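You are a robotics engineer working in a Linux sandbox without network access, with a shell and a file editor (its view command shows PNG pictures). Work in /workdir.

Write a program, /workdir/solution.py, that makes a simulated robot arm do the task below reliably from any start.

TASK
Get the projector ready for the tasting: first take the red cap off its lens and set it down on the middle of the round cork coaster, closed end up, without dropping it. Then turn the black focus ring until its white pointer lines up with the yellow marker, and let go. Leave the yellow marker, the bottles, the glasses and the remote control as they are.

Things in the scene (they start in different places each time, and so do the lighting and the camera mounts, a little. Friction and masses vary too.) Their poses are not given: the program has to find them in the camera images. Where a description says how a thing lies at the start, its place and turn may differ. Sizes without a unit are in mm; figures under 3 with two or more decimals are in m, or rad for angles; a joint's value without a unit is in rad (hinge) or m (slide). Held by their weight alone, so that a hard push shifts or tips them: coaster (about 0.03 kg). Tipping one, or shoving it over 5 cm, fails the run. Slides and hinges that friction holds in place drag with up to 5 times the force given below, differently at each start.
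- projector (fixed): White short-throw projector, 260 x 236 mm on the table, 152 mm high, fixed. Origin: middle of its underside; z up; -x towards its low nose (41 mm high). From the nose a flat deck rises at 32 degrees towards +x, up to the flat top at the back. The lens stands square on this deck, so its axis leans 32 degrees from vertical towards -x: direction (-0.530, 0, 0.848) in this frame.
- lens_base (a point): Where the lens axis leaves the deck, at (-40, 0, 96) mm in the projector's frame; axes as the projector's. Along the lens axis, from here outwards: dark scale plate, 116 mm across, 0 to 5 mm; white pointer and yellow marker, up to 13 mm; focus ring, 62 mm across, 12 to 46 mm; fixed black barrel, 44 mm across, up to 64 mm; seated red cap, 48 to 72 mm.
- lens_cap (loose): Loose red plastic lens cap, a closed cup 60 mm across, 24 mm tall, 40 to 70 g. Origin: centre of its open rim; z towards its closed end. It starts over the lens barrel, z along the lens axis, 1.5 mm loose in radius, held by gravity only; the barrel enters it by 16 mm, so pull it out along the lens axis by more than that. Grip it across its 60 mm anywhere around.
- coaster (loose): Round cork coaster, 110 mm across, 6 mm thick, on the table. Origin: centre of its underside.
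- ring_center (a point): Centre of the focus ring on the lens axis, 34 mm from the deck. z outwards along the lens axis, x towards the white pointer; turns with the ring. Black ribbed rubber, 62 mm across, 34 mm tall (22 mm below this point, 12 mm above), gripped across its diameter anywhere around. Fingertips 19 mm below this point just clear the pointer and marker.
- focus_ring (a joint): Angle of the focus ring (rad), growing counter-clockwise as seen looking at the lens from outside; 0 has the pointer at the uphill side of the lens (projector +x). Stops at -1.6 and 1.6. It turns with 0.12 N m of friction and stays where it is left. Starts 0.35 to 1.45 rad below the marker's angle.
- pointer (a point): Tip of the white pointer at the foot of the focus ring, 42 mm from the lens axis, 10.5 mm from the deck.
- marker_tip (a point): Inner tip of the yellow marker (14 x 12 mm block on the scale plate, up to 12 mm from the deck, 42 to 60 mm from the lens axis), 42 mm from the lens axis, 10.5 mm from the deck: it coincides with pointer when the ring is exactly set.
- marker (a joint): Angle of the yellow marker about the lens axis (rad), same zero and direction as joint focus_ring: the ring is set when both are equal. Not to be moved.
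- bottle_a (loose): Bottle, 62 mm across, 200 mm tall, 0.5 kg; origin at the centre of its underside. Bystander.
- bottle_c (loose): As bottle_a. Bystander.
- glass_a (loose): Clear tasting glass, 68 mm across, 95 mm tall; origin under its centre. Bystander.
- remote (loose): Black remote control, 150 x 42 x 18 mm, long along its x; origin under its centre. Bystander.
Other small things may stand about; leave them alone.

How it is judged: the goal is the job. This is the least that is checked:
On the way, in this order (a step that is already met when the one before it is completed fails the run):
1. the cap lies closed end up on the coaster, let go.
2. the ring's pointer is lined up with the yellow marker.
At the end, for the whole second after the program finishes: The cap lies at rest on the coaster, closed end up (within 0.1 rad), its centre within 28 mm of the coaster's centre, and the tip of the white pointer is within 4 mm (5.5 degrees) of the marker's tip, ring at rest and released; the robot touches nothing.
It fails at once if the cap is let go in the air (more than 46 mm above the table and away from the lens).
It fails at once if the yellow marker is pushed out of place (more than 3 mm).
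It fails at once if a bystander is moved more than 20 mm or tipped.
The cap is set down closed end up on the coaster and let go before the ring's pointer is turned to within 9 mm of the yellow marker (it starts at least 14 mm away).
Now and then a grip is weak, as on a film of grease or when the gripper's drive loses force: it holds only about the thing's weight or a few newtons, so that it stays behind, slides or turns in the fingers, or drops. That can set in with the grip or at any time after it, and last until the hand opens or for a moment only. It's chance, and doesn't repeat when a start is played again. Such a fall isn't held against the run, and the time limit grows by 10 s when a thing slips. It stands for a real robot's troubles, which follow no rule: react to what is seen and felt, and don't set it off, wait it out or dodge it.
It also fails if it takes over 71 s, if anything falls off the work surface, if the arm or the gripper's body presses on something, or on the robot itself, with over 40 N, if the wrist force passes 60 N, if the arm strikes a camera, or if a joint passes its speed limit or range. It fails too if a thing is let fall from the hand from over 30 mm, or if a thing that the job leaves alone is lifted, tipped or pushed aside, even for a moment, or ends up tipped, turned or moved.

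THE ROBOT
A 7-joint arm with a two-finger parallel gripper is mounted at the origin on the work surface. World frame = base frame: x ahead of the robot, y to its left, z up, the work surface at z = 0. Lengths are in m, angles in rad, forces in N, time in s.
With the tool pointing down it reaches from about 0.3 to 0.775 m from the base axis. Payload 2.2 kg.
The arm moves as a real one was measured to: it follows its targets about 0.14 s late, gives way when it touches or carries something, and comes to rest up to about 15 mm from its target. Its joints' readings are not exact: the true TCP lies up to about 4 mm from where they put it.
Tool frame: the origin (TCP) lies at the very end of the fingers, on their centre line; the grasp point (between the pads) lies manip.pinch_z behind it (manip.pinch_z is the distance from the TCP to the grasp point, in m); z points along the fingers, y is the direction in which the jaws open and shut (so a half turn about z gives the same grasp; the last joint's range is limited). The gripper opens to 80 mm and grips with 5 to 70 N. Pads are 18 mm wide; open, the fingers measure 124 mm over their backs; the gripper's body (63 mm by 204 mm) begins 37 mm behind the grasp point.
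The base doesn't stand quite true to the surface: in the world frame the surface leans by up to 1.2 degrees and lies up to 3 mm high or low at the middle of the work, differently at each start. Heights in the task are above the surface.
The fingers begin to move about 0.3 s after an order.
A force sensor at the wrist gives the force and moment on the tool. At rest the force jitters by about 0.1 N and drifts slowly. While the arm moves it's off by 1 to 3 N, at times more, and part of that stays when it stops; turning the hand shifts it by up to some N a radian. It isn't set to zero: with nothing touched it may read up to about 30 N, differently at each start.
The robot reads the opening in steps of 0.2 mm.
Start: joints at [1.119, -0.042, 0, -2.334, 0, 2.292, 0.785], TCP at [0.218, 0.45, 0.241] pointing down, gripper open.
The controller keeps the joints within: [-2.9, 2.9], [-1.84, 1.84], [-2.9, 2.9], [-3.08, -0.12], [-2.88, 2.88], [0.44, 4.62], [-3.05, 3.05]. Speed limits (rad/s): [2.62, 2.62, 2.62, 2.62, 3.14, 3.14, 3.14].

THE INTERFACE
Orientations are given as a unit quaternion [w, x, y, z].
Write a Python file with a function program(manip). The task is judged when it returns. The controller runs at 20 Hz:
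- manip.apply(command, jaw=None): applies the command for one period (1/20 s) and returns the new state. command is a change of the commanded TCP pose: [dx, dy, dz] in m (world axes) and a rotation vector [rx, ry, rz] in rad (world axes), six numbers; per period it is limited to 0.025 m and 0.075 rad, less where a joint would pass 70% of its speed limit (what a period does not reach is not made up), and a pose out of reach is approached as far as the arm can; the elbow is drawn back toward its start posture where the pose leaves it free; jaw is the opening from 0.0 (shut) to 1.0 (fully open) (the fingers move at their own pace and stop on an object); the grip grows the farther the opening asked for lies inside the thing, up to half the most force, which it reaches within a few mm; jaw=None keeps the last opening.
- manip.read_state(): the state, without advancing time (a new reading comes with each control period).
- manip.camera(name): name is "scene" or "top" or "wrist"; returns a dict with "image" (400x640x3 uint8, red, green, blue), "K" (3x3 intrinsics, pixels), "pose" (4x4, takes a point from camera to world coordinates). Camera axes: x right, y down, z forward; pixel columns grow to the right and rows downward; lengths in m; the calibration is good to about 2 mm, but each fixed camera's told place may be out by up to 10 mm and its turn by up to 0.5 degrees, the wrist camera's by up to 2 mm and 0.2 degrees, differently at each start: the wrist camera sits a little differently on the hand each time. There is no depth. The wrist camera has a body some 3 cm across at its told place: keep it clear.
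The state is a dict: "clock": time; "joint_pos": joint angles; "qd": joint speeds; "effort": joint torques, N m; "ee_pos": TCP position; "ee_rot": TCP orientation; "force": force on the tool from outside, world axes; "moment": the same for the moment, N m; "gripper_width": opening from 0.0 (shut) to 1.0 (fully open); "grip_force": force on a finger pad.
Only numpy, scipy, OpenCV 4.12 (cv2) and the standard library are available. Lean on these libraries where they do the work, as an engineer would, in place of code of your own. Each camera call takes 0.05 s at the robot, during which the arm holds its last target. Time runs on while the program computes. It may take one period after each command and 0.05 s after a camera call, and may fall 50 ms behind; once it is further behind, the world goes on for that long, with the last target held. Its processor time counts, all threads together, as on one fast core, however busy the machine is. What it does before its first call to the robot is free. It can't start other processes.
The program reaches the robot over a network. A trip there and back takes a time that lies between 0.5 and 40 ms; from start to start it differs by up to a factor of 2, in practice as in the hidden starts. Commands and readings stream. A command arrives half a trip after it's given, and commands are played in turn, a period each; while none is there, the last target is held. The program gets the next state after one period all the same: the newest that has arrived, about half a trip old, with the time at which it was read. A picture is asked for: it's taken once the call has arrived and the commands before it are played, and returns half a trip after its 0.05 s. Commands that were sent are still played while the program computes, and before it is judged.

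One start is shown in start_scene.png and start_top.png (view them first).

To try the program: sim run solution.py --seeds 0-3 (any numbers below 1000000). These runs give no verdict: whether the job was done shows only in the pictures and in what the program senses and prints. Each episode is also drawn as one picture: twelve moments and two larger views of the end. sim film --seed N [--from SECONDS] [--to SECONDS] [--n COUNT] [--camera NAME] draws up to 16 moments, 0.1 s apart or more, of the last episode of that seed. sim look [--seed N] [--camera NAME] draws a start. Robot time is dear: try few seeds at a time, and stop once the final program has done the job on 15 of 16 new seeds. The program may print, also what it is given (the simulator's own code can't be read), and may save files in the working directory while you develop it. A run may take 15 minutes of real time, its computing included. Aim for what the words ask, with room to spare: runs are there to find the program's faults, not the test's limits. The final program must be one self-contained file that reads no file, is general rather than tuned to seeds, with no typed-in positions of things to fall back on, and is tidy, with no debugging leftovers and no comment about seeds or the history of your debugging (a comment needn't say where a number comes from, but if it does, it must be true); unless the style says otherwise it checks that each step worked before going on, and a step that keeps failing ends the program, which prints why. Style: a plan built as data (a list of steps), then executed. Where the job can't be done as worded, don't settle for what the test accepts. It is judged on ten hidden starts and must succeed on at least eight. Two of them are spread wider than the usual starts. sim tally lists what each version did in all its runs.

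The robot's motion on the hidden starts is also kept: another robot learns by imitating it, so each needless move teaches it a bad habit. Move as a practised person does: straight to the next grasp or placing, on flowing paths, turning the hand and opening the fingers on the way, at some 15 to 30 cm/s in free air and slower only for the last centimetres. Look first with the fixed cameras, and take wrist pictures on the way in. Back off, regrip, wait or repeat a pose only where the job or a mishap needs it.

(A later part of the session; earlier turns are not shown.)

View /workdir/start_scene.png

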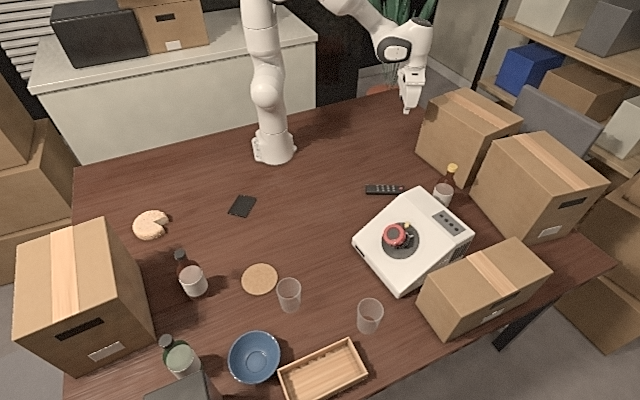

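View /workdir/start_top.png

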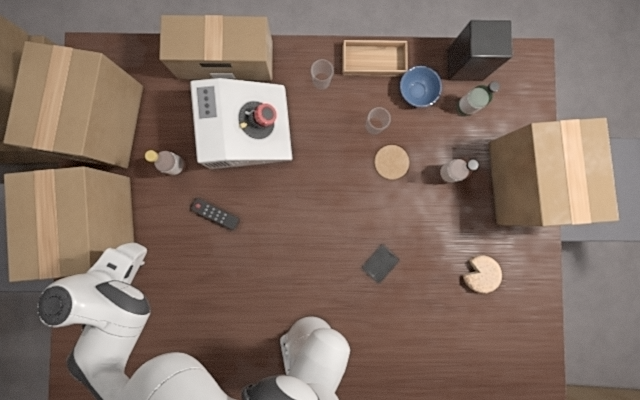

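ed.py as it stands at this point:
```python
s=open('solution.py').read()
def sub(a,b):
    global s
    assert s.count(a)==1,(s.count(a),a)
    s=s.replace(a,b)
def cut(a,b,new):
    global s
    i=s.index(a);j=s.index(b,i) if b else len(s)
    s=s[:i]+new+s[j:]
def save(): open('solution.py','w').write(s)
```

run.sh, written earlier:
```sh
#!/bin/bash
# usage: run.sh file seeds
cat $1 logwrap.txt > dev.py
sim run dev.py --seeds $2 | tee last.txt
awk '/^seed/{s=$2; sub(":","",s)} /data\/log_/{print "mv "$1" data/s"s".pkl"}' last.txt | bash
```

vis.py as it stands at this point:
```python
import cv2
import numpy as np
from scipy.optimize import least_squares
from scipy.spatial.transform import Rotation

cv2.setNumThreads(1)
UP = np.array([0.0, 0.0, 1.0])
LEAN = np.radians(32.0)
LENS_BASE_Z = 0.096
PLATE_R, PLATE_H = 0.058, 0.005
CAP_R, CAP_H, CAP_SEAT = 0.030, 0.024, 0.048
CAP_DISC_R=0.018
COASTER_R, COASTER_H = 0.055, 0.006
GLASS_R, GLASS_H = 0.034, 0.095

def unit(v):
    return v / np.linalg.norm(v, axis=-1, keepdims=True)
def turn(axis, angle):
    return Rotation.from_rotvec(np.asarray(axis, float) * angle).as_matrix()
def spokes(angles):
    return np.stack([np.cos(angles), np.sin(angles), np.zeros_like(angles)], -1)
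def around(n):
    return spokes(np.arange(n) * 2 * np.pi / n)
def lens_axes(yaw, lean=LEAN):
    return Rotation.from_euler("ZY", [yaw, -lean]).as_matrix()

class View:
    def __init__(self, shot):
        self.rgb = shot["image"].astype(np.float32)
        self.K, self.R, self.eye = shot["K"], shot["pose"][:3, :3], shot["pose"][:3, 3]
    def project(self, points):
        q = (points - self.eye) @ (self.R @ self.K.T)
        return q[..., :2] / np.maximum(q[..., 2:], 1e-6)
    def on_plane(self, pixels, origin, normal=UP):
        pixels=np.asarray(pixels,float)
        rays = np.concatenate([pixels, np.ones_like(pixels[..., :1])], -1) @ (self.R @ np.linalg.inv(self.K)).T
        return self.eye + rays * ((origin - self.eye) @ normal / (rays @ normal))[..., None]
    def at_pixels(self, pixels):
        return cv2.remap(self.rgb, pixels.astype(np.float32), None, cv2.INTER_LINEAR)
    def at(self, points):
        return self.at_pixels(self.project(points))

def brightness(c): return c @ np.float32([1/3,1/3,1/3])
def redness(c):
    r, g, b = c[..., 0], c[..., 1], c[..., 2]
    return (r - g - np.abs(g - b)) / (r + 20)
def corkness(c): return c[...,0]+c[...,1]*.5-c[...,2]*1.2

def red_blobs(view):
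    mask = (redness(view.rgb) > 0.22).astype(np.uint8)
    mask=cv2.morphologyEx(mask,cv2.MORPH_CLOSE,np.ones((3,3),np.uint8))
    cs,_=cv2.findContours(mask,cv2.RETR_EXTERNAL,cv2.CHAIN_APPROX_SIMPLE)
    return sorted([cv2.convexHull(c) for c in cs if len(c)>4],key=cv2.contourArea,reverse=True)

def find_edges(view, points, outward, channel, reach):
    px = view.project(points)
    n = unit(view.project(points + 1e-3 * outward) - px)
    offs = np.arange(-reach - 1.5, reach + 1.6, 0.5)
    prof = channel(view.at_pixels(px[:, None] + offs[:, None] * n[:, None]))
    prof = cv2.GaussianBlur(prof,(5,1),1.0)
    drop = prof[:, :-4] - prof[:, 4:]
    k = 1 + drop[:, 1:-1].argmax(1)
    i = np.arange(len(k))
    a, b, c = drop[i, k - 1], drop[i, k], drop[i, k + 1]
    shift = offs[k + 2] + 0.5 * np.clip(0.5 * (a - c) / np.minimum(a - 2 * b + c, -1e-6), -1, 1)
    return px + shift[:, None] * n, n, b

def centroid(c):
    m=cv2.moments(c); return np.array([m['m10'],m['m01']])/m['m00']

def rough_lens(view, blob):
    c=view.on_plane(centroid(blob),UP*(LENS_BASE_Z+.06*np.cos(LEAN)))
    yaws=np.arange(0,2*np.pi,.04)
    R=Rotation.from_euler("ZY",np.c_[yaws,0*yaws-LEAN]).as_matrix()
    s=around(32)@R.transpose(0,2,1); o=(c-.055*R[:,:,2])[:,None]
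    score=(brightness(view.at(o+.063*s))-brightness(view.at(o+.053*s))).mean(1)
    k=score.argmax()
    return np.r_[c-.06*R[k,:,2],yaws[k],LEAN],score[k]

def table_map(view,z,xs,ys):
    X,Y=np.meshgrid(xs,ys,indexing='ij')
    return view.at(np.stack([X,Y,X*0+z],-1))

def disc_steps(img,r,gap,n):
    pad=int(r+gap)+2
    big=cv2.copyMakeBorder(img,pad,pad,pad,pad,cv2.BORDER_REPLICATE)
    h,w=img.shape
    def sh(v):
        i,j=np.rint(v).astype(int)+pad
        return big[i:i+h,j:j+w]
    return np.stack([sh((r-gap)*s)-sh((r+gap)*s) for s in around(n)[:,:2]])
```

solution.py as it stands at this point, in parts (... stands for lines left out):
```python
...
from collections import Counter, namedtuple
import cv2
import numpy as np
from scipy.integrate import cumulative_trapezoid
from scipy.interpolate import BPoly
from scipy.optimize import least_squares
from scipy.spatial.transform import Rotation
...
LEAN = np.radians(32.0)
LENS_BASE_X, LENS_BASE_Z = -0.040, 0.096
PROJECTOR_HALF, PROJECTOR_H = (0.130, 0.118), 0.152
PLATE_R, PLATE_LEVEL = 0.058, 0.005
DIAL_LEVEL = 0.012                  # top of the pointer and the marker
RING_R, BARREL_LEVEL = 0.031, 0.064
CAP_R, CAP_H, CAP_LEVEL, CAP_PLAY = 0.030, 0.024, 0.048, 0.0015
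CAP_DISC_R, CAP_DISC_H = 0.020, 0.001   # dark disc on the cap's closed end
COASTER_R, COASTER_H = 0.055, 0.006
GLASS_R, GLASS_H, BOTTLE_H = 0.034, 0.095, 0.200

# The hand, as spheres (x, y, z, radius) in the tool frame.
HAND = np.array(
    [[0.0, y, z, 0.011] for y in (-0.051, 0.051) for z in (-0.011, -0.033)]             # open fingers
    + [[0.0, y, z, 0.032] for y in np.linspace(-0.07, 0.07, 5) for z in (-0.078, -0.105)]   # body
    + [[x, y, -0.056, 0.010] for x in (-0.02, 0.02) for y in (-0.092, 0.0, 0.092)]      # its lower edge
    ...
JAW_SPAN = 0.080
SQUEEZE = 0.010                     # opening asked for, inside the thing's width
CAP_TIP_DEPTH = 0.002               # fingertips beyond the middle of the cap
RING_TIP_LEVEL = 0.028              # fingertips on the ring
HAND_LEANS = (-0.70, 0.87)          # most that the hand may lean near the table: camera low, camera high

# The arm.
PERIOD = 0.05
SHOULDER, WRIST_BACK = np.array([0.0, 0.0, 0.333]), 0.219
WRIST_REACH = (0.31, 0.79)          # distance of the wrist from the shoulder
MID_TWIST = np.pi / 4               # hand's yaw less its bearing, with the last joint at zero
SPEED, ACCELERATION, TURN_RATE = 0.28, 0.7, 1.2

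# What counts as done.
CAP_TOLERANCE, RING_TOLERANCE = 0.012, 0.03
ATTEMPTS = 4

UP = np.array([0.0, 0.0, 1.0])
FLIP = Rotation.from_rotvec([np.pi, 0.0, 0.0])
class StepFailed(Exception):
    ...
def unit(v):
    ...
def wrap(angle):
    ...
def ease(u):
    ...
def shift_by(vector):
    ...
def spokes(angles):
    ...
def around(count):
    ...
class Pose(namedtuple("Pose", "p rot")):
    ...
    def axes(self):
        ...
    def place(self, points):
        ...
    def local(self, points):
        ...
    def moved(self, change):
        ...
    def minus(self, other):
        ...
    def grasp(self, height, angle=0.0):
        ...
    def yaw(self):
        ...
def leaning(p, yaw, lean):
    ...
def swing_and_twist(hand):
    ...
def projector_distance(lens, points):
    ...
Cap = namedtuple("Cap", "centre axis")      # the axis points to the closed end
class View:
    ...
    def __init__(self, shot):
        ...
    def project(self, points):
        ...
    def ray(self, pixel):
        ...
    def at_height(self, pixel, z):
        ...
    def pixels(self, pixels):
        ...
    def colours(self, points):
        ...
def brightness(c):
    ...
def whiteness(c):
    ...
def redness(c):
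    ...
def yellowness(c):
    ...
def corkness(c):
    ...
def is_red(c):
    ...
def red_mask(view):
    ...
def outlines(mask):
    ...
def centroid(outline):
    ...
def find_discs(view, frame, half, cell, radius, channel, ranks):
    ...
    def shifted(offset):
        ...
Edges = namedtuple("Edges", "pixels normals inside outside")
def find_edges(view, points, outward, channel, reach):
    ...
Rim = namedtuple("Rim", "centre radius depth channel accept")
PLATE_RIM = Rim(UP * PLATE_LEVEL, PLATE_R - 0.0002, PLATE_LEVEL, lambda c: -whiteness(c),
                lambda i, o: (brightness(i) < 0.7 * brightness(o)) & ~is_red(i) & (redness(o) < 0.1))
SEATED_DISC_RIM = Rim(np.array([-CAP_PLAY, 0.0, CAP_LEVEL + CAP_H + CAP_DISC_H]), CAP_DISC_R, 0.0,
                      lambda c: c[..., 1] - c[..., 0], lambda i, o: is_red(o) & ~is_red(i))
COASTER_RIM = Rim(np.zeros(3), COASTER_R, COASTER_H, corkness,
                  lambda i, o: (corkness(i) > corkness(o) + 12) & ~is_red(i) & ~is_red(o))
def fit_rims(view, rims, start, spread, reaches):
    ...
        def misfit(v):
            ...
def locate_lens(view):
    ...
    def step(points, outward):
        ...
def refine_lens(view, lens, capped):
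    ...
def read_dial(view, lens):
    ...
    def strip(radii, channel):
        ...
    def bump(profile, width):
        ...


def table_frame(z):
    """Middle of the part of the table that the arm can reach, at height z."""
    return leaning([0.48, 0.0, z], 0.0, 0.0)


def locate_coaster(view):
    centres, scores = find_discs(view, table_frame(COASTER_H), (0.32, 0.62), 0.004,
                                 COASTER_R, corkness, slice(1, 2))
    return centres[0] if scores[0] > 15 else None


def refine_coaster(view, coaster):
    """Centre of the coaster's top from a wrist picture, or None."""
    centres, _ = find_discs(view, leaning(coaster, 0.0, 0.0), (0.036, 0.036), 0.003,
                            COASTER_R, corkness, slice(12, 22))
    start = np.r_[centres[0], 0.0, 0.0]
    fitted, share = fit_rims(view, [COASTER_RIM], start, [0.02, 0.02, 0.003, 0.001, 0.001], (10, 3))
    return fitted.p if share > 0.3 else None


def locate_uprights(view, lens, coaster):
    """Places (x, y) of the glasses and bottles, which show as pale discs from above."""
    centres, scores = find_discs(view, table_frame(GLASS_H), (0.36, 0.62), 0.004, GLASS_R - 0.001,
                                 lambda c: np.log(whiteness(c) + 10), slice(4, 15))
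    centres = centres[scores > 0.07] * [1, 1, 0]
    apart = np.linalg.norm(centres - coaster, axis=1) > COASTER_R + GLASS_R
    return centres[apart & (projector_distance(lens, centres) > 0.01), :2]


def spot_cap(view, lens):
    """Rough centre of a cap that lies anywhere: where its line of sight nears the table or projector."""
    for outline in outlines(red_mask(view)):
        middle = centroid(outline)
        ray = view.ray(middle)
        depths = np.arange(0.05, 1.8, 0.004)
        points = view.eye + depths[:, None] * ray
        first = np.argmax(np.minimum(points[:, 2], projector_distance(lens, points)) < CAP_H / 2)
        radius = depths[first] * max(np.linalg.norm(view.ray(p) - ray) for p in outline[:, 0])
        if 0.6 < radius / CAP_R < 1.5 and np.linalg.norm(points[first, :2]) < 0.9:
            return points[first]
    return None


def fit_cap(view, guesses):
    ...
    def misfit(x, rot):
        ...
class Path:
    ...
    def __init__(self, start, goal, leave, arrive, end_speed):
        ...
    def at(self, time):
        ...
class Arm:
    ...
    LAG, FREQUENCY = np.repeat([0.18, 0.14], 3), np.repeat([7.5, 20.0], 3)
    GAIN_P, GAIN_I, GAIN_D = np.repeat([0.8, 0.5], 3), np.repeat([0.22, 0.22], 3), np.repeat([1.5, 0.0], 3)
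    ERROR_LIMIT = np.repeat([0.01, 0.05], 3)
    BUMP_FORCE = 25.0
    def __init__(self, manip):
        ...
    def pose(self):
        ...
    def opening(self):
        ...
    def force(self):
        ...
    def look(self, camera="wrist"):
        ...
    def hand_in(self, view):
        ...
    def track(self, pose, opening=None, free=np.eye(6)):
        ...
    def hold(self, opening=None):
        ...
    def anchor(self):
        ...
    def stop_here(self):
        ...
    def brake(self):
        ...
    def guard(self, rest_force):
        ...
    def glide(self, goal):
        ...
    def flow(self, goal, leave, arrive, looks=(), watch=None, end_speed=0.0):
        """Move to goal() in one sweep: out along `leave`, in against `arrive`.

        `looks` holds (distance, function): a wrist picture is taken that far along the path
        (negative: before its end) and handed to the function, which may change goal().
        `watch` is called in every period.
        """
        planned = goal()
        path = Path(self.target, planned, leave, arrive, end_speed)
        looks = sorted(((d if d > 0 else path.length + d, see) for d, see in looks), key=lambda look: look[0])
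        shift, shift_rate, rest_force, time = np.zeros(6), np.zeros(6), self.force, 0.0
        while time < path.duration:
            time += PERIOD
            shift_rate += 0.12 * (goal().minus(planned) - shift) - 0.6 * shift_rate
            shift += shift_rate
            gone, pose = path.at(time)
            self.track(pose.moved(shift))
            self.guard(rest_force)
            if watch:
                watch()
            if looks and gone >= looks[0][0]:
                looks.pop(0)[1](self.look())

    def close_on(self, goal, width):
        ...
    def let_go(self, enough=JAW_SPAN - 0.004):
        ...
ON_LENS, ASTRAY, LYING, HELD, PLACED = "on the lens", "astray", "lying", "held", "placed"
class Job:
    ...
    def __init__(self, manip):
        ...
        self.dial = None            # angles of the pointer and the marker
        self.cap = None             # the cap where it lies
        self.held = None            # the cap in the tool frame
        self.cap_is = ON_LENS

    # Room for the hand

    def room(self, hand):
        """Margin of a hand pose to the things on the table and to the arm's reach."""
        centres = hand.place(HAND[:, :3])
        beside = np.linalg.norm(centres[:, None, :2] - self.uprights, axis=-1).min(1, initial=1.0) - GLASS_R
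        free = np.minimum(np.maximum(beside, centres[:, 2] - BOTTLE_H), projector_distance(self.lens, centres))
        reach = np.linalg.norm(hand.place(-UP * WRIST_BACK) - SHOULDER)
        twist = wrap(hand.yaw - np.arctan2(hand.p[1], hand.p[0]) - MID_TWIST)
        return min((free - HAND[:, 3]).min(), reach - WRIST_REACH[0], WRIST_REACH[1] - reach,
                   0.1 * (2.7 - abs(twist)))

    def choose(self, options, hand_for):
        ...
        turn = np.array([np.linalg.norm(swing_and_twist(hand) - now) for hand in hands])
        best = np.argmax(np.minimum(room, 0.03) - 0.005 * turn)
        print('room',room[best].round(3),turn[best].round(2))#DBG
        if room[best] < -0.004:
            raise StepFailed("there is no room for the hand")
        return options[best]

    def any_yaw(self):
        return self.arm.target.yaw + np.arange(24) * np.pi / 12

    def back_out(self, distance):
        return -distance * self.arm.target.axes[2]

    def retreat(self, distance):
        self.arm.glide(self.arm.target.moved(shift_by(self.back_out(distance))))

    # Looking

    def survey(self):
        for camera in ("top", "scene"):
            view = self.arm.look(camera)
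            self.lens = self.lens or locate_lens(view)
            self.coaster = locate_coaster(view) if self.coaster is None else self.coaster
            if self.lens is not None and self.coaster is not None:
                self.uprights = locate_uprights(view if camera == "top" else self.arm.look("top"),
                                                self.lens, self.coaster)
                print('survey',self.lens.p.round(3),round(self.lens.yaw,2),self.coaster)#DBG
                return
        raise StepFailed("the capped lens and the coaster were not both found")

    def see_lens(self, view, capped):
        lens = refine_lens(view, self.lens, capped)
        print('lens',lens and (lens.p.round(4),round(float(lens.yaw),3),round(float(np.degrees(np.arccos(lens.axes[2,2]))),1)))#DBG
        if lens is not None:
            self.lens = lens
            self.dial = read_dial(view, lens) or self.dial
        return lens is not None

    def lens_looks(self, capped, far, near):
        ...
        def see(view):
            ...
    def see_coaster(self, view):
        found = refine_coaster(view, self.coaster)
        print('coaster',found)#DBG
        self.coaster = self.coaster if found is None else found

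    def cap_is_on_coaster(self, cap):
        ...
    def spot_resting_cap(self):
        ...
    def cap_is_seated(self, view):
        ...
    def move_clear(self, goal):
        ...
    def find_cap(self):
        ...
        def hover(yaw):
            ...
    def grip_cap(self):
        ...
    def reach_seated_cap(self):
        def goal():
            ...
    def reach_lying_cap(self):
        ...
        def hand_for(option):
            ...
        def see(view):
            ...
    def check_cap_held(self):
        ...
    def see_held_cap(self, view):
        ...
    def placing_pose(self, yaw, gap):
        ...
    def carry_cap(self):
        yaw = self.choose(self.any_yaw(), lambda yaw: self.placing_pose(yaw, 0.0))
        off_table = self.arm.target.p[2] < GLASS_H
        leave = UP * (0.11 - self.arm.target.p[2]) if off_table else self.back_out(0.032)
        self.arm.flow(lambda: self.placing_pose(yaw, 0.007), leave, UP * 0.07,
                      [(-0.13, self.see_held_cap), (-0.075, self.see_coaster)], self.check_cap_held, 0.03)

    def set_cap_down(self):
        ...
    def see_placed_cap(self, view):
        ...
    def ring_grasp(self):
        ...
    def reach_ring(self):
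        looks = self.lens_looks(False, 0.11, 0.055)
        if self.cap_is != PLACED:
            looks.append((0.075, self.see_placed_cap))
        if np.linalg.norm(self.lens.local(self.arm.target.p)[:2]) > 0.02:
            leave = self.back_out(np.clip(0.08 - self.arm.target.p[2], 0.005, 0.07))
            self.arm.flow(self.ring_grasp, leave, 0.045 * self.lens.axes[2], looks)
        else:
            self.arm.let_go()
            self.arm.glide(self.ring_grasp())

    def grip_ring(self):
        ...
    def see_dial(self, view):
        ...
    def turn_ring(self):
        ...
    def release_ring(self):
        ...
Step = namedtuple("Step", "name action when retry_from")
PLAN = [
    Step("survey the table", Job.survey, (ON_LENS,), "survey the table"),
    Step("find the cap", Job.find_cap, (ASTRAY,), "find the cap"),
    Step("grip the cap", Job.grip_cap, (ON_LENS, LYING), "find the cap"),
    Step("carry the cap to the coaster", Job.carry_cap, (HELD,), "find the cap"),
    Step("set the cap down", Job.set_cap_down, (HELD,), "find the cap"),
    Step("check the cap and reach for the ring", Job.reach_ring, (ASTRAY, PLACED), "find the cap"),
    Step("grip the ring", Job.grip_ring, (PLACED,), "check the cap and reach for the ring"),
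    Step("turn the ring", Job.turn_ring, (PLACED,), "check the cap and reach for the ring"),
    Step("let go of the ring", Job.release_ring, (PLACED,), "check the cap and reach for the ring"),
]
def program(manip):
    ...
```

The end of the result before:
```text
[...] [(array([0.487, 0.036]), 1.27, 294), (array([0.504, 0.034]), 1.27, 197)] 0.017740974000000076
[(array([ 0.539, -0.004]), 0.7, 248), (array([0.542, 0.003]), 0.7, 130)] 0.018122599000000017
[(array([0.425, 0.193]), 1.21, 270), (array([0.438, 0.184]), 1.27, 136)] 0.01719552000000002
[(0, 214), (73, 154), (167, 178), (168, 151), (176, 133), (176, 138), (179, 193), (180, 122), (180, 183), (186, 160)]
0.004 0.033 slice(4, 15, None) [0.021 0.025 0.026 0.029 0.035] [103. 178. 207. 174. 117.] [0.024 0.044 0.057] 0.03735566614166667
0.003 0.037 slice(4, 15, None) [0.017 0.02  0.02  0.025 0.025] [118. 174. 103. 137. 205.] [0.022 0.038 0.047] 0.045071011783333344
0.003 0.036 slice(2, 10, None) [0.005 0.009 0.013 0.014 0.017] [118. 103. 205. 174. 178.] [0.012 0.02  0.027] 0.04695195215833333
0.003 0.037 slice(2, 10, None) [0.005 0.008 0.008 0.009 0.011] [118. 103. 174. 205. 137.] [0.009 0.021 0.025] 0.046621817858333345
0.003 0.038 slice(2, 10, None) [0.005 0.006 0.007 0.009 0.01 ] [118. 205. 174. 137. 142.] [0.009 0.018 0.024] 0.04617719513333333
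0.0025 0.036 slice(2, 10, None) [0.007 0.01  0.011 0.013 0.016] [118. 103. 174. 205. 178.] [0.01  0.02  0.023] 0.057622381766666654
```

```bash
cd /workdir; for s in 103 178 207 174 117 118 205 137; do p=$(sim look --seed $s --camera scene | awk '{print $2}'); mv $p looks/s$s.png; done; python3 -c "
import cv2,numpy as np
S=(103,178,207,174,117,118,205,137)
L=[cv2.resize(cv2.imread(f'looks/{s}.png')[80:240,310:470],None,fx=3,fy=3,interpolation=2) for s in S]+[cv2.resize(cv2.imread(f'looks/s{s}.png')[210:370,200:360],None,fx=3,fy=3,interpolation=2) for s in S]
cv2.imwrite('t.png',np.vstack([np.hstack(L[i:i+4]) for i in (0,8,4,12)]))"
```

View /workdir/t.png

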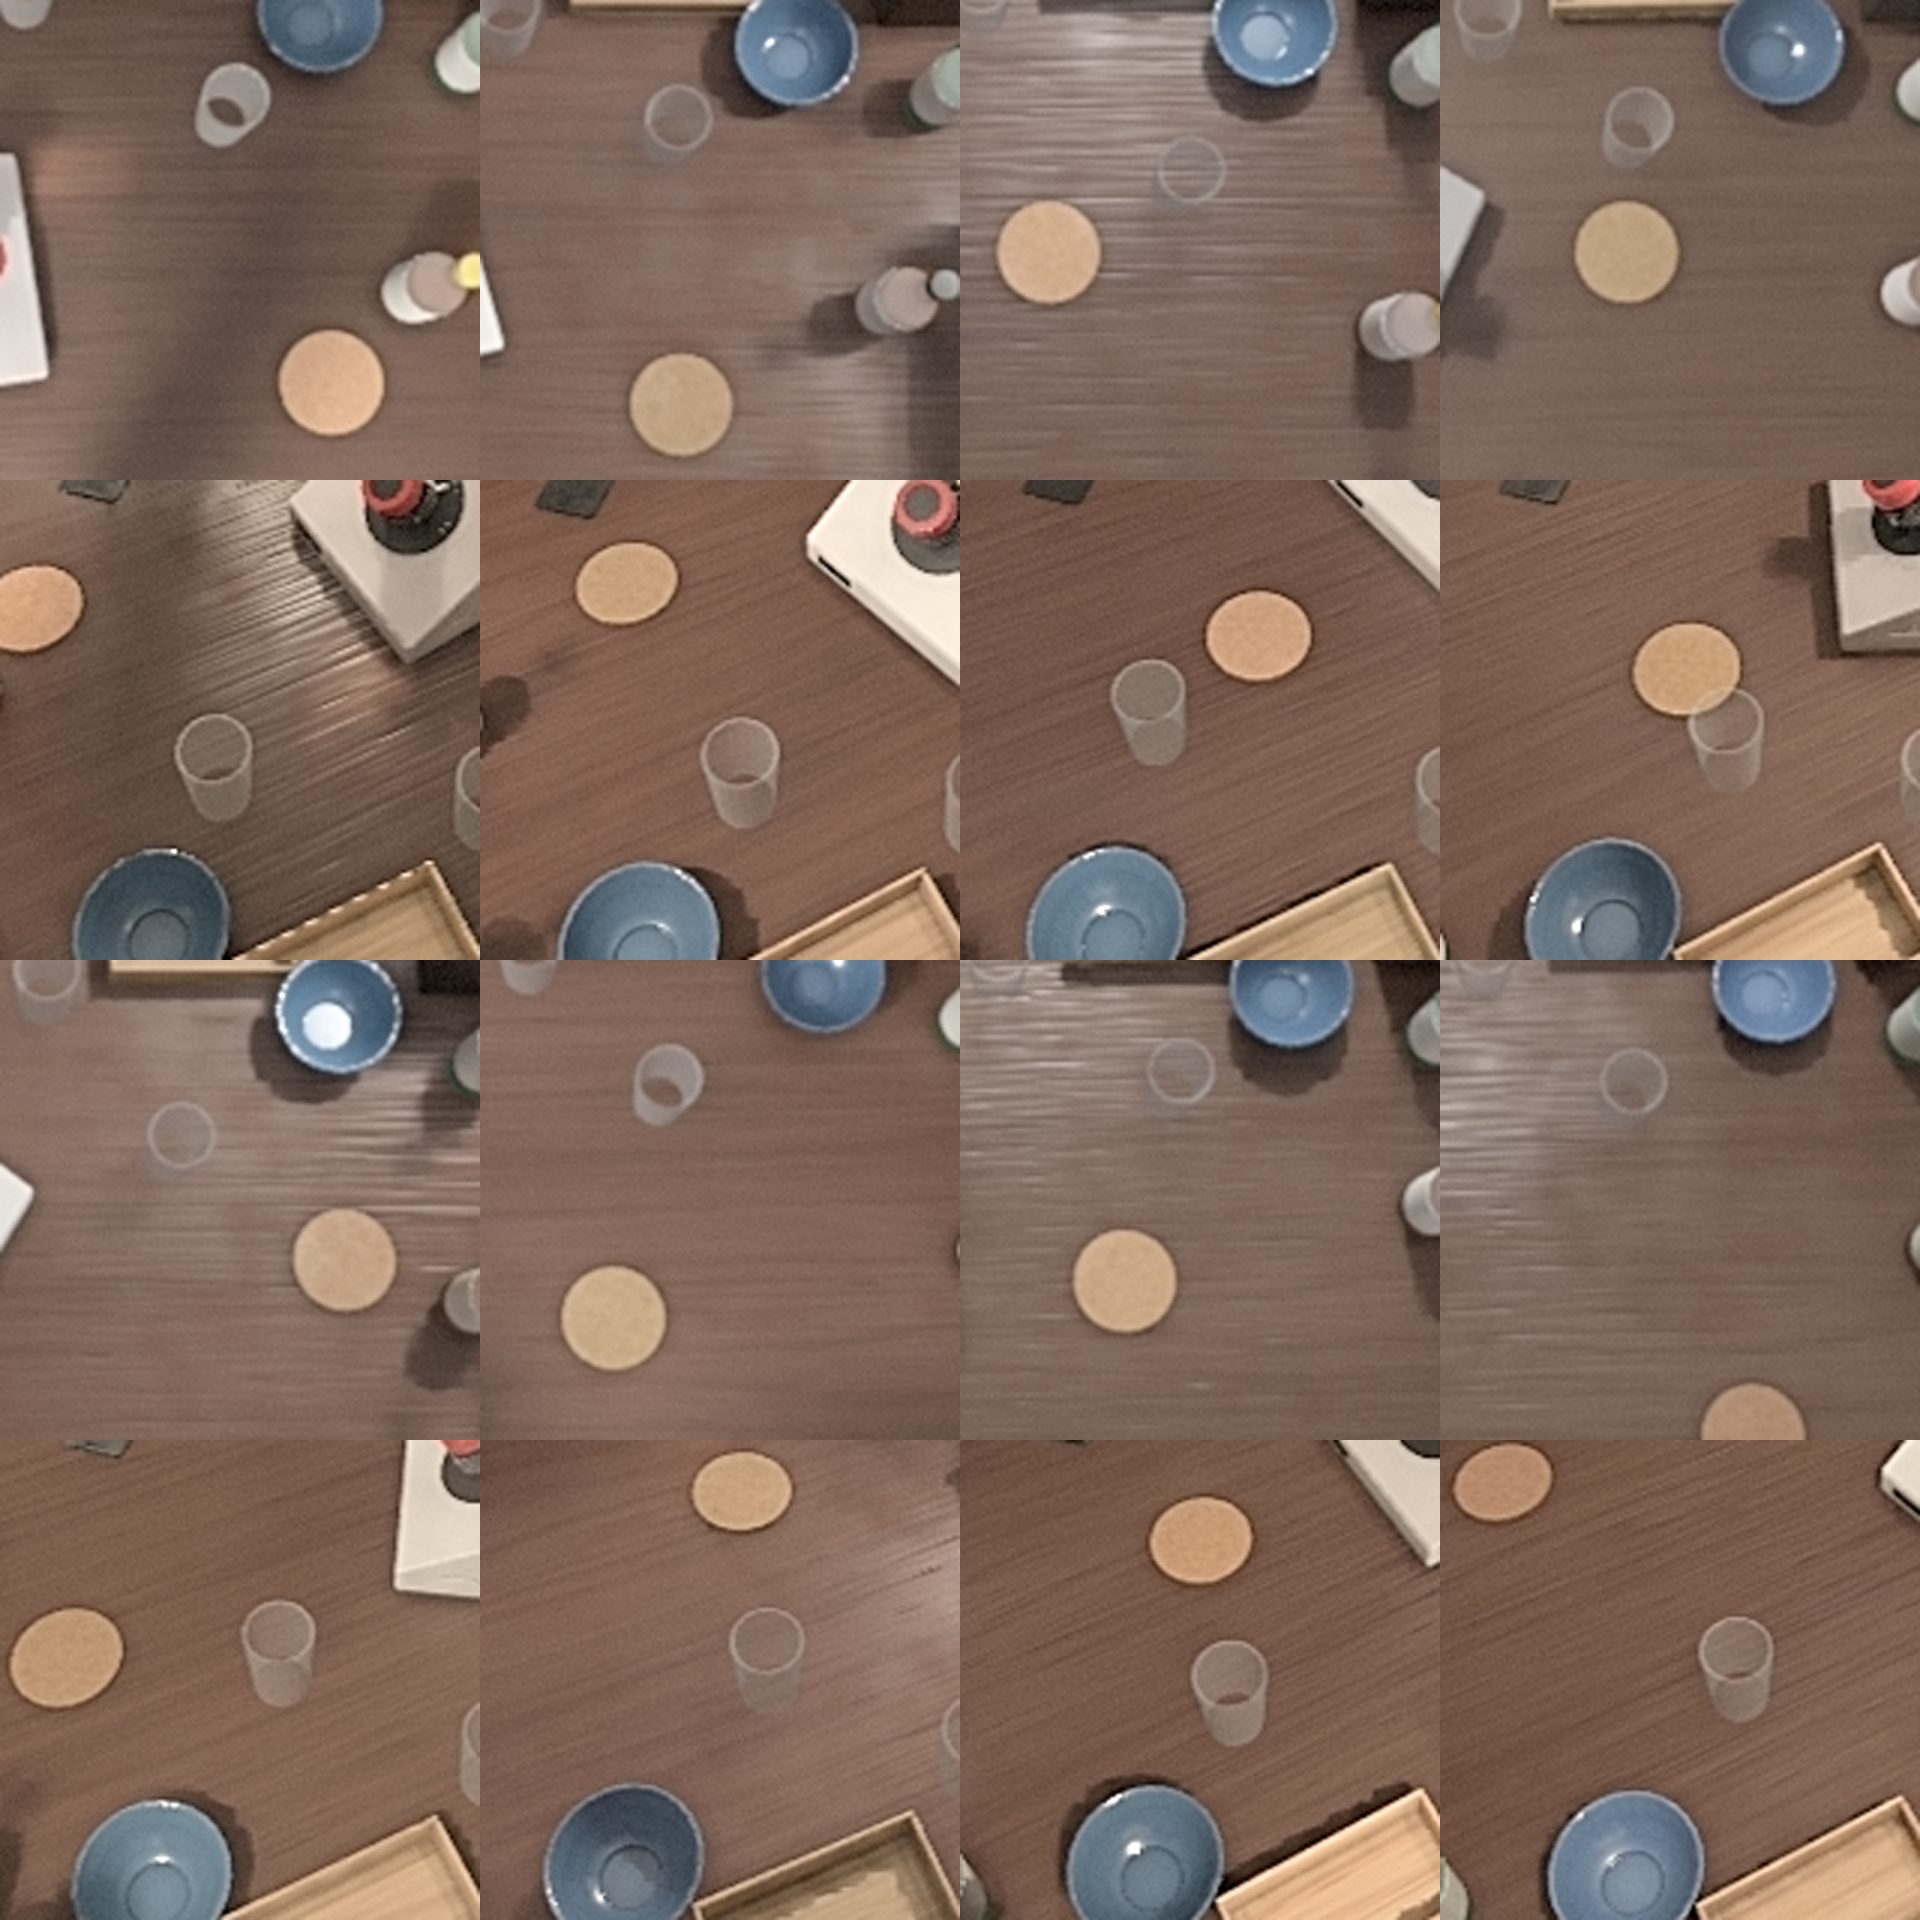

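```bash
cd /workdir; cat > v11.py <<'E'
exec(open('v8.py').read().split('R=[]')[0])
DD=[pickle.load(open(f,'rb')) for f in sorted(glob.glob('data/st*'))];PS=np.mean([d['scene']['pose'] for d in DD],0);PS[:3,:3]=Rotation.from_matrix(PS[:3,:3]).as_matrix()
S=(103,178,207,174,117,118,205,137)
pairs=[(View(dict(image=cv2.imread(f'looks/{s}.png')[...,::-1],K=D[0]['K'],pose=P)),View(dict(image=cv2.imread(f'looks/s{s}.png')[...,::-1],K=DD[0]['scene']['K'],pose=PS))) for s in S]+[(View(d['top']),View(d['scene'])) for d in DD]
for pr in pairs:
  out=[]
  for v in pr:
   l=locate_lens(v)[0];co=locate_coaster(v)
   for cell,rad,rk in ((.004,.033,slice(4,15)),(.003,.036,slice(4,15))):
    c,sc=find_discs(v,table_frame(GLASS_H),(.36,.62),cell,rad,lambda c:np.log(whiteness(c)+10),rk)
    m=(c[:,0]>.3)&(c[:,0]<.74)&(c[:,1]>-.29)&(c[:,1]<-.08)&(projector_distance(l,c*[1,1,0])>.04)&(np.linalg.norm((c-co)[:,:2],axis=1)>.065)
    c,sc=c[m],sc[m];o=np.linalg.norm(c-c[0],axis=1)>.05
    out.append('%s %.2f %.2f |'%((c[0]-co)[:2].round(2),sc[0],sc[o][0]))
  print(*out)
E
python3 v11.py
```

```text
[0.29 0.11] 0.26 0.02 | [0.28 0.12] 0.43 0.02 | [0.28 0.1 ] 0.16 0.10 | [0.28 0.1 ] 0.32 0.12 |
[0.29 0.01] 0.11 0.02 | [0.29 0.01] 0.20 0.03 | [0.28 0.02] 0.18 0.04 | [0.28 0.02] 0.31 0.05 |
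[ 0.07 -0.14] 0.03 0.02 | [ 0.07 -0.14] 0.08 0.03 | [ 0.06 -0.14] 0.28 0.05 | [ 0.06 -0.14] 0.40 0.05 |
[0.12 0.  ] 0.10 0.03 | [0.12 0.  ] 0.21 0.03 | [ 0.12 -0.  ] 0.07 0.02 | [ 0.12 -0.01] 0.16 0.03 |
[0.12 0.18] 0.04 0.03 | [0.12 0.19] 0.12 0.03 | [0.12 0.18] 0.20 0.07 | [0.12 0.18] 0.32 0.06 |
[ 0.22 -0.04] 0.13 0.02 | [ 0.24 -0.05] 0.25 0.02 | [ 0.24 -0.07] 0.06 0.04 | [ 0.24 -0.07] 0.16 0.04 |
[ 0.2  -0.05] 0.04 0.02 | [ 0.21 -0.05] 0.14 0.03 | [ 0.21 -0.05] 0.22 0.05 | [ 0.21 -0.05] 0.33 0.05 |
[0.33 0.18] 0.04 0.04 | [0.36 0.14] 0.13 0.03 | [0.36 0.13] 0.20 0.02 | [0.36 0.13] 0.33 0.05 |
[0.25 0.02] 0.12 0.02 | [0.25 0.02] 0.24 0.02 | [0.24 0.03] 0.13 0.05 | [0.24 0.02] 0.26 0.04 |
[0.13 0.01] 0.28 0.02 | [0.13 0.01] 0.42 0.02 | [0.14 0.02] 0.08 0.04 | [0.13 0.01] 0.20 0.04 |
[0.24 0.01] 0.15 0.02 | [0.24 0.01] 0.27 0.03 | [0.23 0.01] 0.18 0.04 | [0.24 0.01] 0.30 0.05 |
[ 0.19 -0.01] 0.25 0.04 | [ 0.19 -0.01] 0.42 0.03 | [ 0.19 -0.01] 0.11 0.05 | [ 0.19 -0.01] 0.26 0.05 |
[0.11 0.09] 0.24 0.04 | [0.11 0.09] 0.39 0.03 | [0.1 0.1] 0.13 0.04 | [0.1 0.1] 0.27 0.05 |
[0.14 0.02] 0.15 0.02 | [0.14 0.02] 0.24 0.02 | [-0.15 -0.03] 0.08 0.06 | [0.15 0.02] 0.14 0.10 |
[0.17 0.12] 0.18 0.02 | [0.17 0.12] 0.28 0.02 | [-0.15  0.07] 0.13 0.06 | [-0.15  0.07] 0.15 0.13 |
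[ 0.26 -0.02] 0.12 0.03 | [ 0.26 -0.02] 0.24 0.03 | [ 0.26 -0.02] 0.18 0.04 | [ 0.26 -0.03] 0.32 0.05 |
[0.34 0.06] 0.25 0.03 | [0.34 0.06] 0.40 0.03 | [0.34 0.06] 0.16 0.02 | [0.34 0.06] 0.31 0.05 |
[0.35 0.14] 0.16 0.03 | [0.35 0.14] 0.27 0.03 | [0.35 0.14] 0.15 0.04 | [0.35 0.14] 0.26 0.05 |
[0.31 0.04] 0.22 0.03 | [0.31 0.04] 0.35 0.02 | [0.31 0.04] 0.15 0.04 | [0.31 0.04] 0.31 0.03 |
[0.27 0.  ] 0.12 0.02 | [0.27 0.  ] 0.24 0.02 | [0.27 0.  ] 0.09 0.04 | [0.27 0.  ] 0.20 0.03 |
```

```bash
cd /workdir; cat > edit.py <<'E'
from ed import *
sub("GLASS_R, GLASS_H, BOTTLE_H = 0.034, 0.095, 0.200","GLASS_R, GLASS_H = 0.034, 0.095\nBOTTLE_PARTS = ((0.034, 0.150), (0.018, 0.200))     # radius and top of body and neck; a glass fits inside")
cut("def locate_coaster","def refine_coaster",'''def locate_coaster(view):
    """Centre of the coaster's top from a fixed camera, or None. The whole rim must show."""
    centres, scores = find_discs(view, table_frame(COASTER_H), TABLE_HALF, 0.004, COASTER_R, corkness, slice(1, 2))
    return centres[0] if scores[0] > 16 else None


''')
sub('''    return leaning([0.48, 0.0, z], 0.0, 0.0)''','''    return leaning([sum(TABLE_X) / 2, 0.0, z], 0.0, 0.0)''')
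sub("SPEED, ACCELERATION,","TABLE_X, TABLE_HALF = (0.15, 0.81), (0.33, 0.62)    # the part of the table that is searched\nSPEED, ACCELERATION,")
sub("TABLE_X, TABLE_HALF = (0.15, 0.81), (0.33, 0.62)    # the part of the table that is searched","TABLE_MIDDLE, TABLE_HALF = 0.48, (0.33, 0.62)       # the part of the table within reach")
sub("[sum(TABLE_X) / 2, 0.0, z]","[TABLE_MIDDLE, 0.0, z]")
cut("def locate_uprights","def spot_cap",'''def locate_uprights(view, lens, coaster, least_score):
    """Places (x, y) of the glasses and bottles, which show as pale discs or rings."""
    centres, scores = find_discs(view, table_frame(GLASS_H), TABLE_HALF, 0.003, GLASS_R + 0.002,
                                 lambda c: np.log(whiteness(c) + 10), slice(4, 15))
    centres = centres[scores > least_score] * [1, 1, 0]
    apart = np.linalg.norm(centres - coaster, axis=1) > COASTER_R + 0.02
    return centres[apart & (projector_distance(lens, centres) > 0.015), :2]


''')
cut("    def room(self","    def any_yaw",'''    def distance_to_uprights(self, points):
        return np.linalg.norm(points[..., None, :2] - self.uprights, axis=-1).min(-1, initial=1.0)

    def margins(self, hand):
        """Margins of a hand pose: each part's to the things on the table, then the arm's to its limits."""
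        centres = hand.place(HAND[:, :3])
        beside = self.distance_to_uprights(centres)
        free = [np.maximum(beside - radius, centres[:, 2] - top) for radius, top in BOTTLE_PARTS]
        free = np.min(free + [projector_distance(self.lens, centres)], axis=0) - HAND[:, 3]
        reach = np.linalg.norm(hand.place(-UP * WRIST_BACK) - SHOULDER)
        twist = wrap(hand.yaw - np.arctan2(hand.p[1], hand.p[0]) - MID_TWIST)
        return np.r_[free, reach - WRIST_REACH[0], WRIST_REACH[1] - reach, 0.1 * (2.6 - abs(twist))]

    def choose(self, options, hand_for):
        """The option whose hand pose leaves room and needs little turning."""
        hands = [hand_for(option) for option in options]
        now = swing_and_twist(self.arm.target)
        margins = np.array([self.margins(hand) for hand in hands])
        turn = np.array([np.linalg.norm(swing_and_twist(hand) - now) for hand in hands])
        best = np.argmin((np.maximum(1 - margins / 0.04, 0) ** 2).sum(1) + 0.12 * turn)
        print('room',margins[best].min().round(3),margins[best].argmin(),turn[best].round(2))#DBG
        if margins[best].min() < -0.012:
            raise StepFailed("there is no room for the hand")
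        return options[best]

    def coaster_drop(self):
        """Height of the upright stretch above the coaster: taller where something stands close by."""
        return 0.14 if self.distance_to_uprights(self.coaster) < 0.16 else 0.07

''')
cut("    def survey(self","    def see_lens",'''    def survey(self):
        """Look with both fixed cameras, as glare can hide a thing from either."""
        top, scene = self.arm.look("top"), self.arm.look("scene")
        self.lens, score = max(locate_lens(top), locate_lens(scene), key=lambda found: found[1])
        self.coaster = locate_coaster(top)
        if self.coaster is None:
            self.coaster = locate_coaster(scene)
        if score < 60 or self.coaster is None:
            raise StepFailed("the capped lens and the coaster were not both found")
        self.uprights = locate_uprights(top, self.lens, self.coaster, 0.07)
        more = locate_uprights(scene, self.lens, self.coaster, 0.2)
        self.uprights = np.vstack([self.uprights, more[self.distance_to_uprights(more) > 0.09]])
        print('survey',self.lens.p.round(3),round(self.lens.yaw,2),round(score),self.coaster,self.distance_to_uprights(self.coaster).round(3))#DBG

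''')
sub('''        self.coaster = self.coaster if found is None else found
''','''        if found is not None:
            self.uprights = self.uprights + (found - self.coaster)[:2]
            self.coaster = found
''')
sub("leave, UP * 0.07,","leave, UP * self.coaster_drop(),")
sub("np.clip(0.08 - self.arm.target.p[2], 0.005, 0.07)","max(self.coaster_drop() + 0.01 - self.arm.target.p[2], 0.005)")
sub('''            leave = self.back_out(max(self.coaster_drop() + 0.01 - self.arm.target.p[2], 0.005))
''','''            leave = self.back_out(max(self.coaster_drop() + 0.01 - self.arm.target.p[2], 0.005))
''')
sub('''        while time < path.duration:
            time += PERIOD
''','''        dbg=np.zeros(3)#DBG
        while time < path.duration:
            time += PERIOD
            dbg=np.maximum(dbg,np.r_[np.linalg.norm((self.target.minus(self.pose)-self.behind).reshape(2,3),axis=1),(np.abs(self.state['qd'])/[2.62,2.62,2.62,2.62,3.14,3.14,3.14]).max()])#DBG
            if time>=path.duration:print('   flow',dbg.round(3))#DBG
''')
save()
E
python3 edit.py; ./run.sh solution.py 121,126,154,156,179,202,214,217 2>&1 | grep -v -e '^    dial' -e '^    --' -e coaster\ \\[ -e '^    cap'
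```

```text
seed 121: ran (19.54 s, 0.12 s of it while the program computed)
  peaks (forces smoothed over 0.04 s; joint_speed as a share of its limit): {'wrist_N': 11.66, 'joint_speed': 0.67}
  printed:
    survey [0.528 0.07  0.096] 1.03 221 [ 0.48  -0.388  0.006] 0.096
       share 0.67
    lens (array([0.5393, 0.0774, 0.0944]), 1.062, 32.4)
       contrast 1.12 0.31
       share 0.67
    lens (array([0.5389, 0.0778, 0.0946]), 1.058, 32.4)
       contrast 1.1 0.32
       flow [0.02  0.061 0.642]
    closed [ 0.7 -0.1  1.8] 59.6 35.0
    room 0.007 21 0.97
    'carry the cap to the coaster' failed at 4.8 s: the cap slipped out of the fingers.
       share 0.67
       flow [0.007 0.045 0.321]
    closed [ 1.7 -0.2  2.2] 59.4 35.0
    room 0.007 21 0.97
    held [-0.0022  0.0019 -0.0067] [ 0.03 -0.02 -1.  ]
       flow [0.019 0.074 0.547]
    touch [-0.0003  0.0013  0.0096]
       share 0.96
    lens (array([0.5381, 0.0788, 0.0947]), 1.058, 32.4)
       contrast 1.16 0.31
       share 0.85
    lens (array([0.5378, 0.077 , 0.0944]), 1.058, 32.4)
       contrast 1.12 0.31
       flow [0.015 0.034 0.465]
    closed [ 0.7 -0.7  2.3] 61.2 34.9
       contrast 1.16 0.3
       contrast 1.29 0.31
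       contrast 1.3 0.33
       contrast 1.27 0.33
       contrast 1.16 0.32
    Done: the cap is on the coaster, the pointer 0.3 degrees from the marker.
    data/log_9142840005.pkl
seed 126: ran (17.59 s, 0.1 s of it while the program computed)
  peaks (forces smoothed over 0.04 s; joint_speed as a share of its limit): {'wrist_N': 6.08, 'joint_speed': 0.53}
  printed:
    survey [0.601 0.269 0.096] 2.08 226 [ 0.484 -0.352  0.006] 0.102
       share 0.54
    lens (array([0.6048, 0.2686, 0.0901]), 2.088, 32.0)
       contrast 1.0 0.22
       share 0.67
    lens (array([0.6036, 0.2689, 0.0904]), 2.075, 31.9)
       contrast 1.04 0.2
       flow [0.017 0.025 0.532]
    closed [-1.1  1.   1.9] 59.6 35.0
    room 0.011 21 0.56
    held [ 0.002  -0.0005 -0.0073] [ 0.03  0.01 -1.  ]
       flow [0.015 0.026 0.194]
    touch [ 0.0023 -0.0003  0.0084]
       share 0.96
    lens (array([0.6022, 0.2704, 0.0904]), 2.075, 31.9)
       contrast 0.75 0.18
       share 0.96
    lens (array([0.6022, 0.2689, 0.091 ]), 2.075, 31.9)
       contrast 0.89 0.21
       flow [0.014 0.023 0.209]
    closed [-0.1  0.2 -0.2] 61.2 35.0
       contrast 1.09 0.22
       contrast 1.07 0.22
       contrast 1.13 0.19
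       contrast 1.03 0.17
    Done: the cap is on the coaster, the pointer 1.1 degrees from the marker.
    data/log_9131467749.pkl
seed 154: ran (15.46 s, 0.12 s of it while the program computed)
  peaks (forces smoothed over 0.04 s; joint_speed as a share of its limit): {'wrist_N': 9.61, 'joint_speed': 0.7}
  printed:
    survey [0.493 0.18  0.096] 1.21 192 [ 0.46  -0.28   0.006] 0.209
       share 0.6
    lens (array([0.4902, 0.1883, 0.094 ]), 1.237, 32.7)
       contrast 0.99 0.21
       share 0.69
    lens (array([0.49  , 0.1884, 0.0936]), 1.236, 32.7)
       contrast 0.84 0.28
       flow [0.021 0.08  0.68 ]
    closed [2.7 2.1 2.5] 59.6 35.0
    room 0.082 20 0.57
       flow [0.017 0.045 0.703]
    touch [0.0036 0.0024 0.0099]
       share 0.81
    lens (array([0.491 , 0.1887, 0.0955]), 1.236, 32.7)
       contrast 1.18 0.34
       share 0.83
    lens (array([0.491 , 0.1883, 0.0954]), 1.236, 32.7)
       contrast 1.1 0.35
       flow [0.013 0.017 0.272]
    closed [0.6 0.5 0.6] 61.2 35.0
       contrast 1.14 0.35
       contrast 1.04 0.34
       contrast 0.62 0.32
       contrast 0.54 0.28
       contrast 0.61 0.3
    Done: the cap is on the coaster, the pointer 0.5 degrees from the marker.
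    data/log_9122634432.pkl
seed 156: ran (15.18 s, 0.08 s of it while the program computed)
  peaks (forces smoothed over 0.04 s; joint_speed as a share of its limit): {'wrist_N': 12.18, 'joint_speed': 0.58}
  printed:
    survey [0.452 0.027 0.096] 0.79 283 [ 0.456 -0.32   0.006] 0.15
       share 0.67
    lens (array([0.449 , 0.036 , 0.0913]), 0.792, 32.3)
       contrast 1.01 0.25
       share 0.69
    lens (array([0.4488, 0.0364, 0.0915]), 0.787, 32.2)
       contrast 1.09 0.27
       flow [0.018 0.057 0.467]
    closed [-1.6  1.   1. ] 59.4 35.0
    room 0.036 16 0.62
    held [ 0.0016  0.0008 -0.006 ] [ 0.03  0.01 -1.  ]
       flow [0.019 0.09  0.576]
    touch [ 0.0007 -0.002   0.0097]
       share 0.83
    lens (array([0.4488, 0.0394, 0.0925]), 0.787, 32.2)
       contrast 1.2 0.29
       share 0.85
    lens (array([0.4487, 0.0377, 0.0932]), 0.787, 32.2)
       contrast 1.2 0.3
       flow [0.013 0.027 0.471]
    closed [0.5 0.2 1.5] 61.2 34.9
       contrast 1.19 0.3
       contrast 1.18 0.31
       contrast 1.38 0.29
       contrast 1.39 0.28
    Done: the cap is on the coaster, the pointer 0.8 degrees from the marker.
    data/log_9129364693.pkl
seed 179: ran (16.5 s, 0.11 s of it while the program computed)
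  peaks (forces smoothed over 0.04 s; joint_speed as a share of its limit): {'wrist_N': 9.03, 'joint_speed': 0.72}
  printed:
    survey [0.584 0.086 0.096] 0.64 237 [ 0.54  -0.308  0.006] 0.126
       share 0.6
    lens (array([0.5807, 0.0909, 0.0839]), 0.671, 32.0)
       contrast 0.59 0.15
       share 0.71
    lens (array([0.5787, 0.0927, 0.0861]), 0.665, 31.5)
       contrast 0.6 0.24
       flow [0.04  0.032 0.664]
    closed [ 1.2  0.  -0. ] 59.6 35.0
    room 0.027 20 0.96
    held [-0.0024 -0.0003 -0.0073] [ 0.09 -0.02 -1.  ]
       flow [0.024 0.075 0.72 ]
    touch [0.0014 0.0015 0.0113]
       share 0.56
    lens (array([0.5784, 0.1007, 0.0812]), 0.666, 31.5)
       contrast 0.92 0.27
       share 0.83
    lens (array([0.5777, 0.0935, 0.0853]), 0.666, 31.5)
       contrast 1.05 0.27
       flow [0.017 0.038 0.629]
    closed [0.4 1.6 3.2] 61.2 34.9
       contrast 1.16 0.29
       contrast 1.1 0.28
       contrast 0.97 0.28
       contrast 0.81 0.23
       contrast 0.8 0.23
    Done: the cap is on the coaster, the pointer 2.4 degrees from the marker.
    data/log_9155810803.pkl
seed 202: ran (13.97 s, 0.07 s of it while the program computed)
  peaks (forces smoothed over 0.04 s; joint_speed as a share of its limit): {'wrist_N': 6.79, 'joint_speed': 0.47}
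  printed:
    survey [0.505 0.025 0.096] 1.78 228 [ 0.44  -0.168  0.006] 0.186
       share 0.69
    lens (array([0.5028, 0.0281, 0.0904]), 1.78, 32.4)
       contrast 1.41 0.35
       share 0.62
    lens (array([0.503 , 0.028 , 0.0918]), 1.775, 32.4)
       contrast 1.32 0.3
       flow [0.017 0.057 0.465]
    closed [-1.   1.1  2.3] 59.6 35.0
    room 0.047 20 0.57
    held [ 0.0019 -0.0003 -0.0075] [ 0.02  0.01 -1.  ]
       flow [0.021 0.018 0.383]
    touch [ 0.0019 -0.0004  0.0071]
       share 0.62
    lens (array([0.502 , 0.0273, 0.0935]), 1.775, 32.4)
       contrast 0.74 0.02
       share 0.85
    lens (array([0.5018, 0.0274, 0.0929]), 1.775, 32.4)
       contrast 1.08 0.29
       flow [0.013 0.029 0.367]
    closed [0.9 0.6 1.1] 61.2 35.0
       contrast 1.27 0.29
       contrast 1.27 0.3
       contrast 1.34 0.31
       contrast 1.28 0.3
    Done: the cap is on the coaster, the pointer 1.0 degrees from the marker.
    data/log_9149421674.pkl
seed 214: ran (17.12 s, 0.12 s of it while the program computed)
  peaks (forces smoothed over 0.04 s; joint_speed as a share of its limit): {'wrist_N': 7.62, 'joint_speed': 0.42}
  printed:
    survey [0.638 0.148 0.096] 1.42 208 [ 0.54  -0.352  0.006] 0.12
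       share 0.69
    lens (array([0.6392, 0.1543, 0.1018]), 1.389, 33.4)
       contrast 0.62 0.09
       share 0.56
    lens (array([0.6394, 0.1541, 0.1018]), 1.382, 33.4)
       contrast 0.45 0.21
       flow [0.018 0.031 0.418]
    closed [0.1 0.8 1.6] 59.4 35.0
    room 0.03 22 0.64
    held [ 0.001   0.0009 -0.0063] [ 0.16  0.1  -0.98]
       flow [0.02  0.023 0.185]
    touch [0.0015 0.0001 0.0097]
       share 0.96
    lens (array([0.6389, 0.1533, 0.1012]), 1.382, 33.4)
       contrast 1.09 0.25
       share 0.96
    lens (array([0.6388, 0.1529, 0.1013]), 1.382, 33.4)
       contrast 1.09 0.26
       flow [0.014 0.02  0.246]
    closed [ 1.  -0.5  0.3] 61.2 35.0
       contrast 1.21 0.25
       contrast 1.17 0.26
       contrast 0.95 0.24
       contrast 0.73 0.2
       contrast 0.94 0.21
    Done: the cap is on the coaster, the pointer 0.6 degrees from the marker.
    data/log_9155773691.pkl
seed 217: ran (15.61 s, 0.12 s of it while the program computed)
  peaks (forces smoothed over 0.04 s; joint_speed as a share of its limit): {'wrist_N': 8.97, 'joint_speed': 0.44}
  printed:
    survey [0.646 0.183 0.096] 1.75 278 [ 0.6   -0.18   0.006] 0.119
       share 0.58
    lens (array([0.6538, 0.1684, 0.0891]), 1.748, 32.0)
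       contrast 0.92 0.3
       share 0.71
    lens (array([0.6511, 0.17  , 0.0894]), 1.726, 32.0)
       contrast 1.23 0.26
       flow [0.019 0.024 0.442]
    closed [-1.1 -1.1  2.1] 59.6 35.0
    room 0.028 21 1.19
    held [ 0.0048  0.0007 -0.0092] [ 0.21  0.1  -0.97]
       flow [0.017 0.024 0.334]
    touch [-0.0026 -0.0004  0.0107]
       share 0.65
    lens (array([0.6478, 0.1749, 0.0907]), 1.726, 32.0)
       contrast 0.92 0.22
       share 0.77
    lens (array([0.6482, 0.1721, 0.0902]), 1.726, 32.0)
       contrast 1.09 0.16
       flow [0.017 0.032 0.215]
    closed [ 0.4 -0.5  0.8] 61.2 35.0
       contrast 0.43 0.19
       contrast 0.71 0.17
       contrast 1.06 0.24
       contrast 0.97 0.28
       contrast 1.15 0.27
    Done: the cap is on the coaster, the pointer 1.3 degrees from the marker.
    data/log_9169682680.pkl
seed 121 drawn, picture: /workdir/pics/film_32_121.png
seed 126 drawn, picture: /workdir/pics/film_32_126.png
seed 154 drawn, picture: /workdir/pics/film_32_154.png
seed 156 drawn, picture: /workdir/pics/film_32_156.png
seed 179 drawn, picture: /workdir/pics/film_32_179.png
seed 202 drawn, picture: /workdir/pics/film_32_202.png
seed 214 drawn, picture: /workdir/pics/film_32_214.png
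seed 217 drawn, picture: /workdir/pics/film_32_217.png
8 run
```

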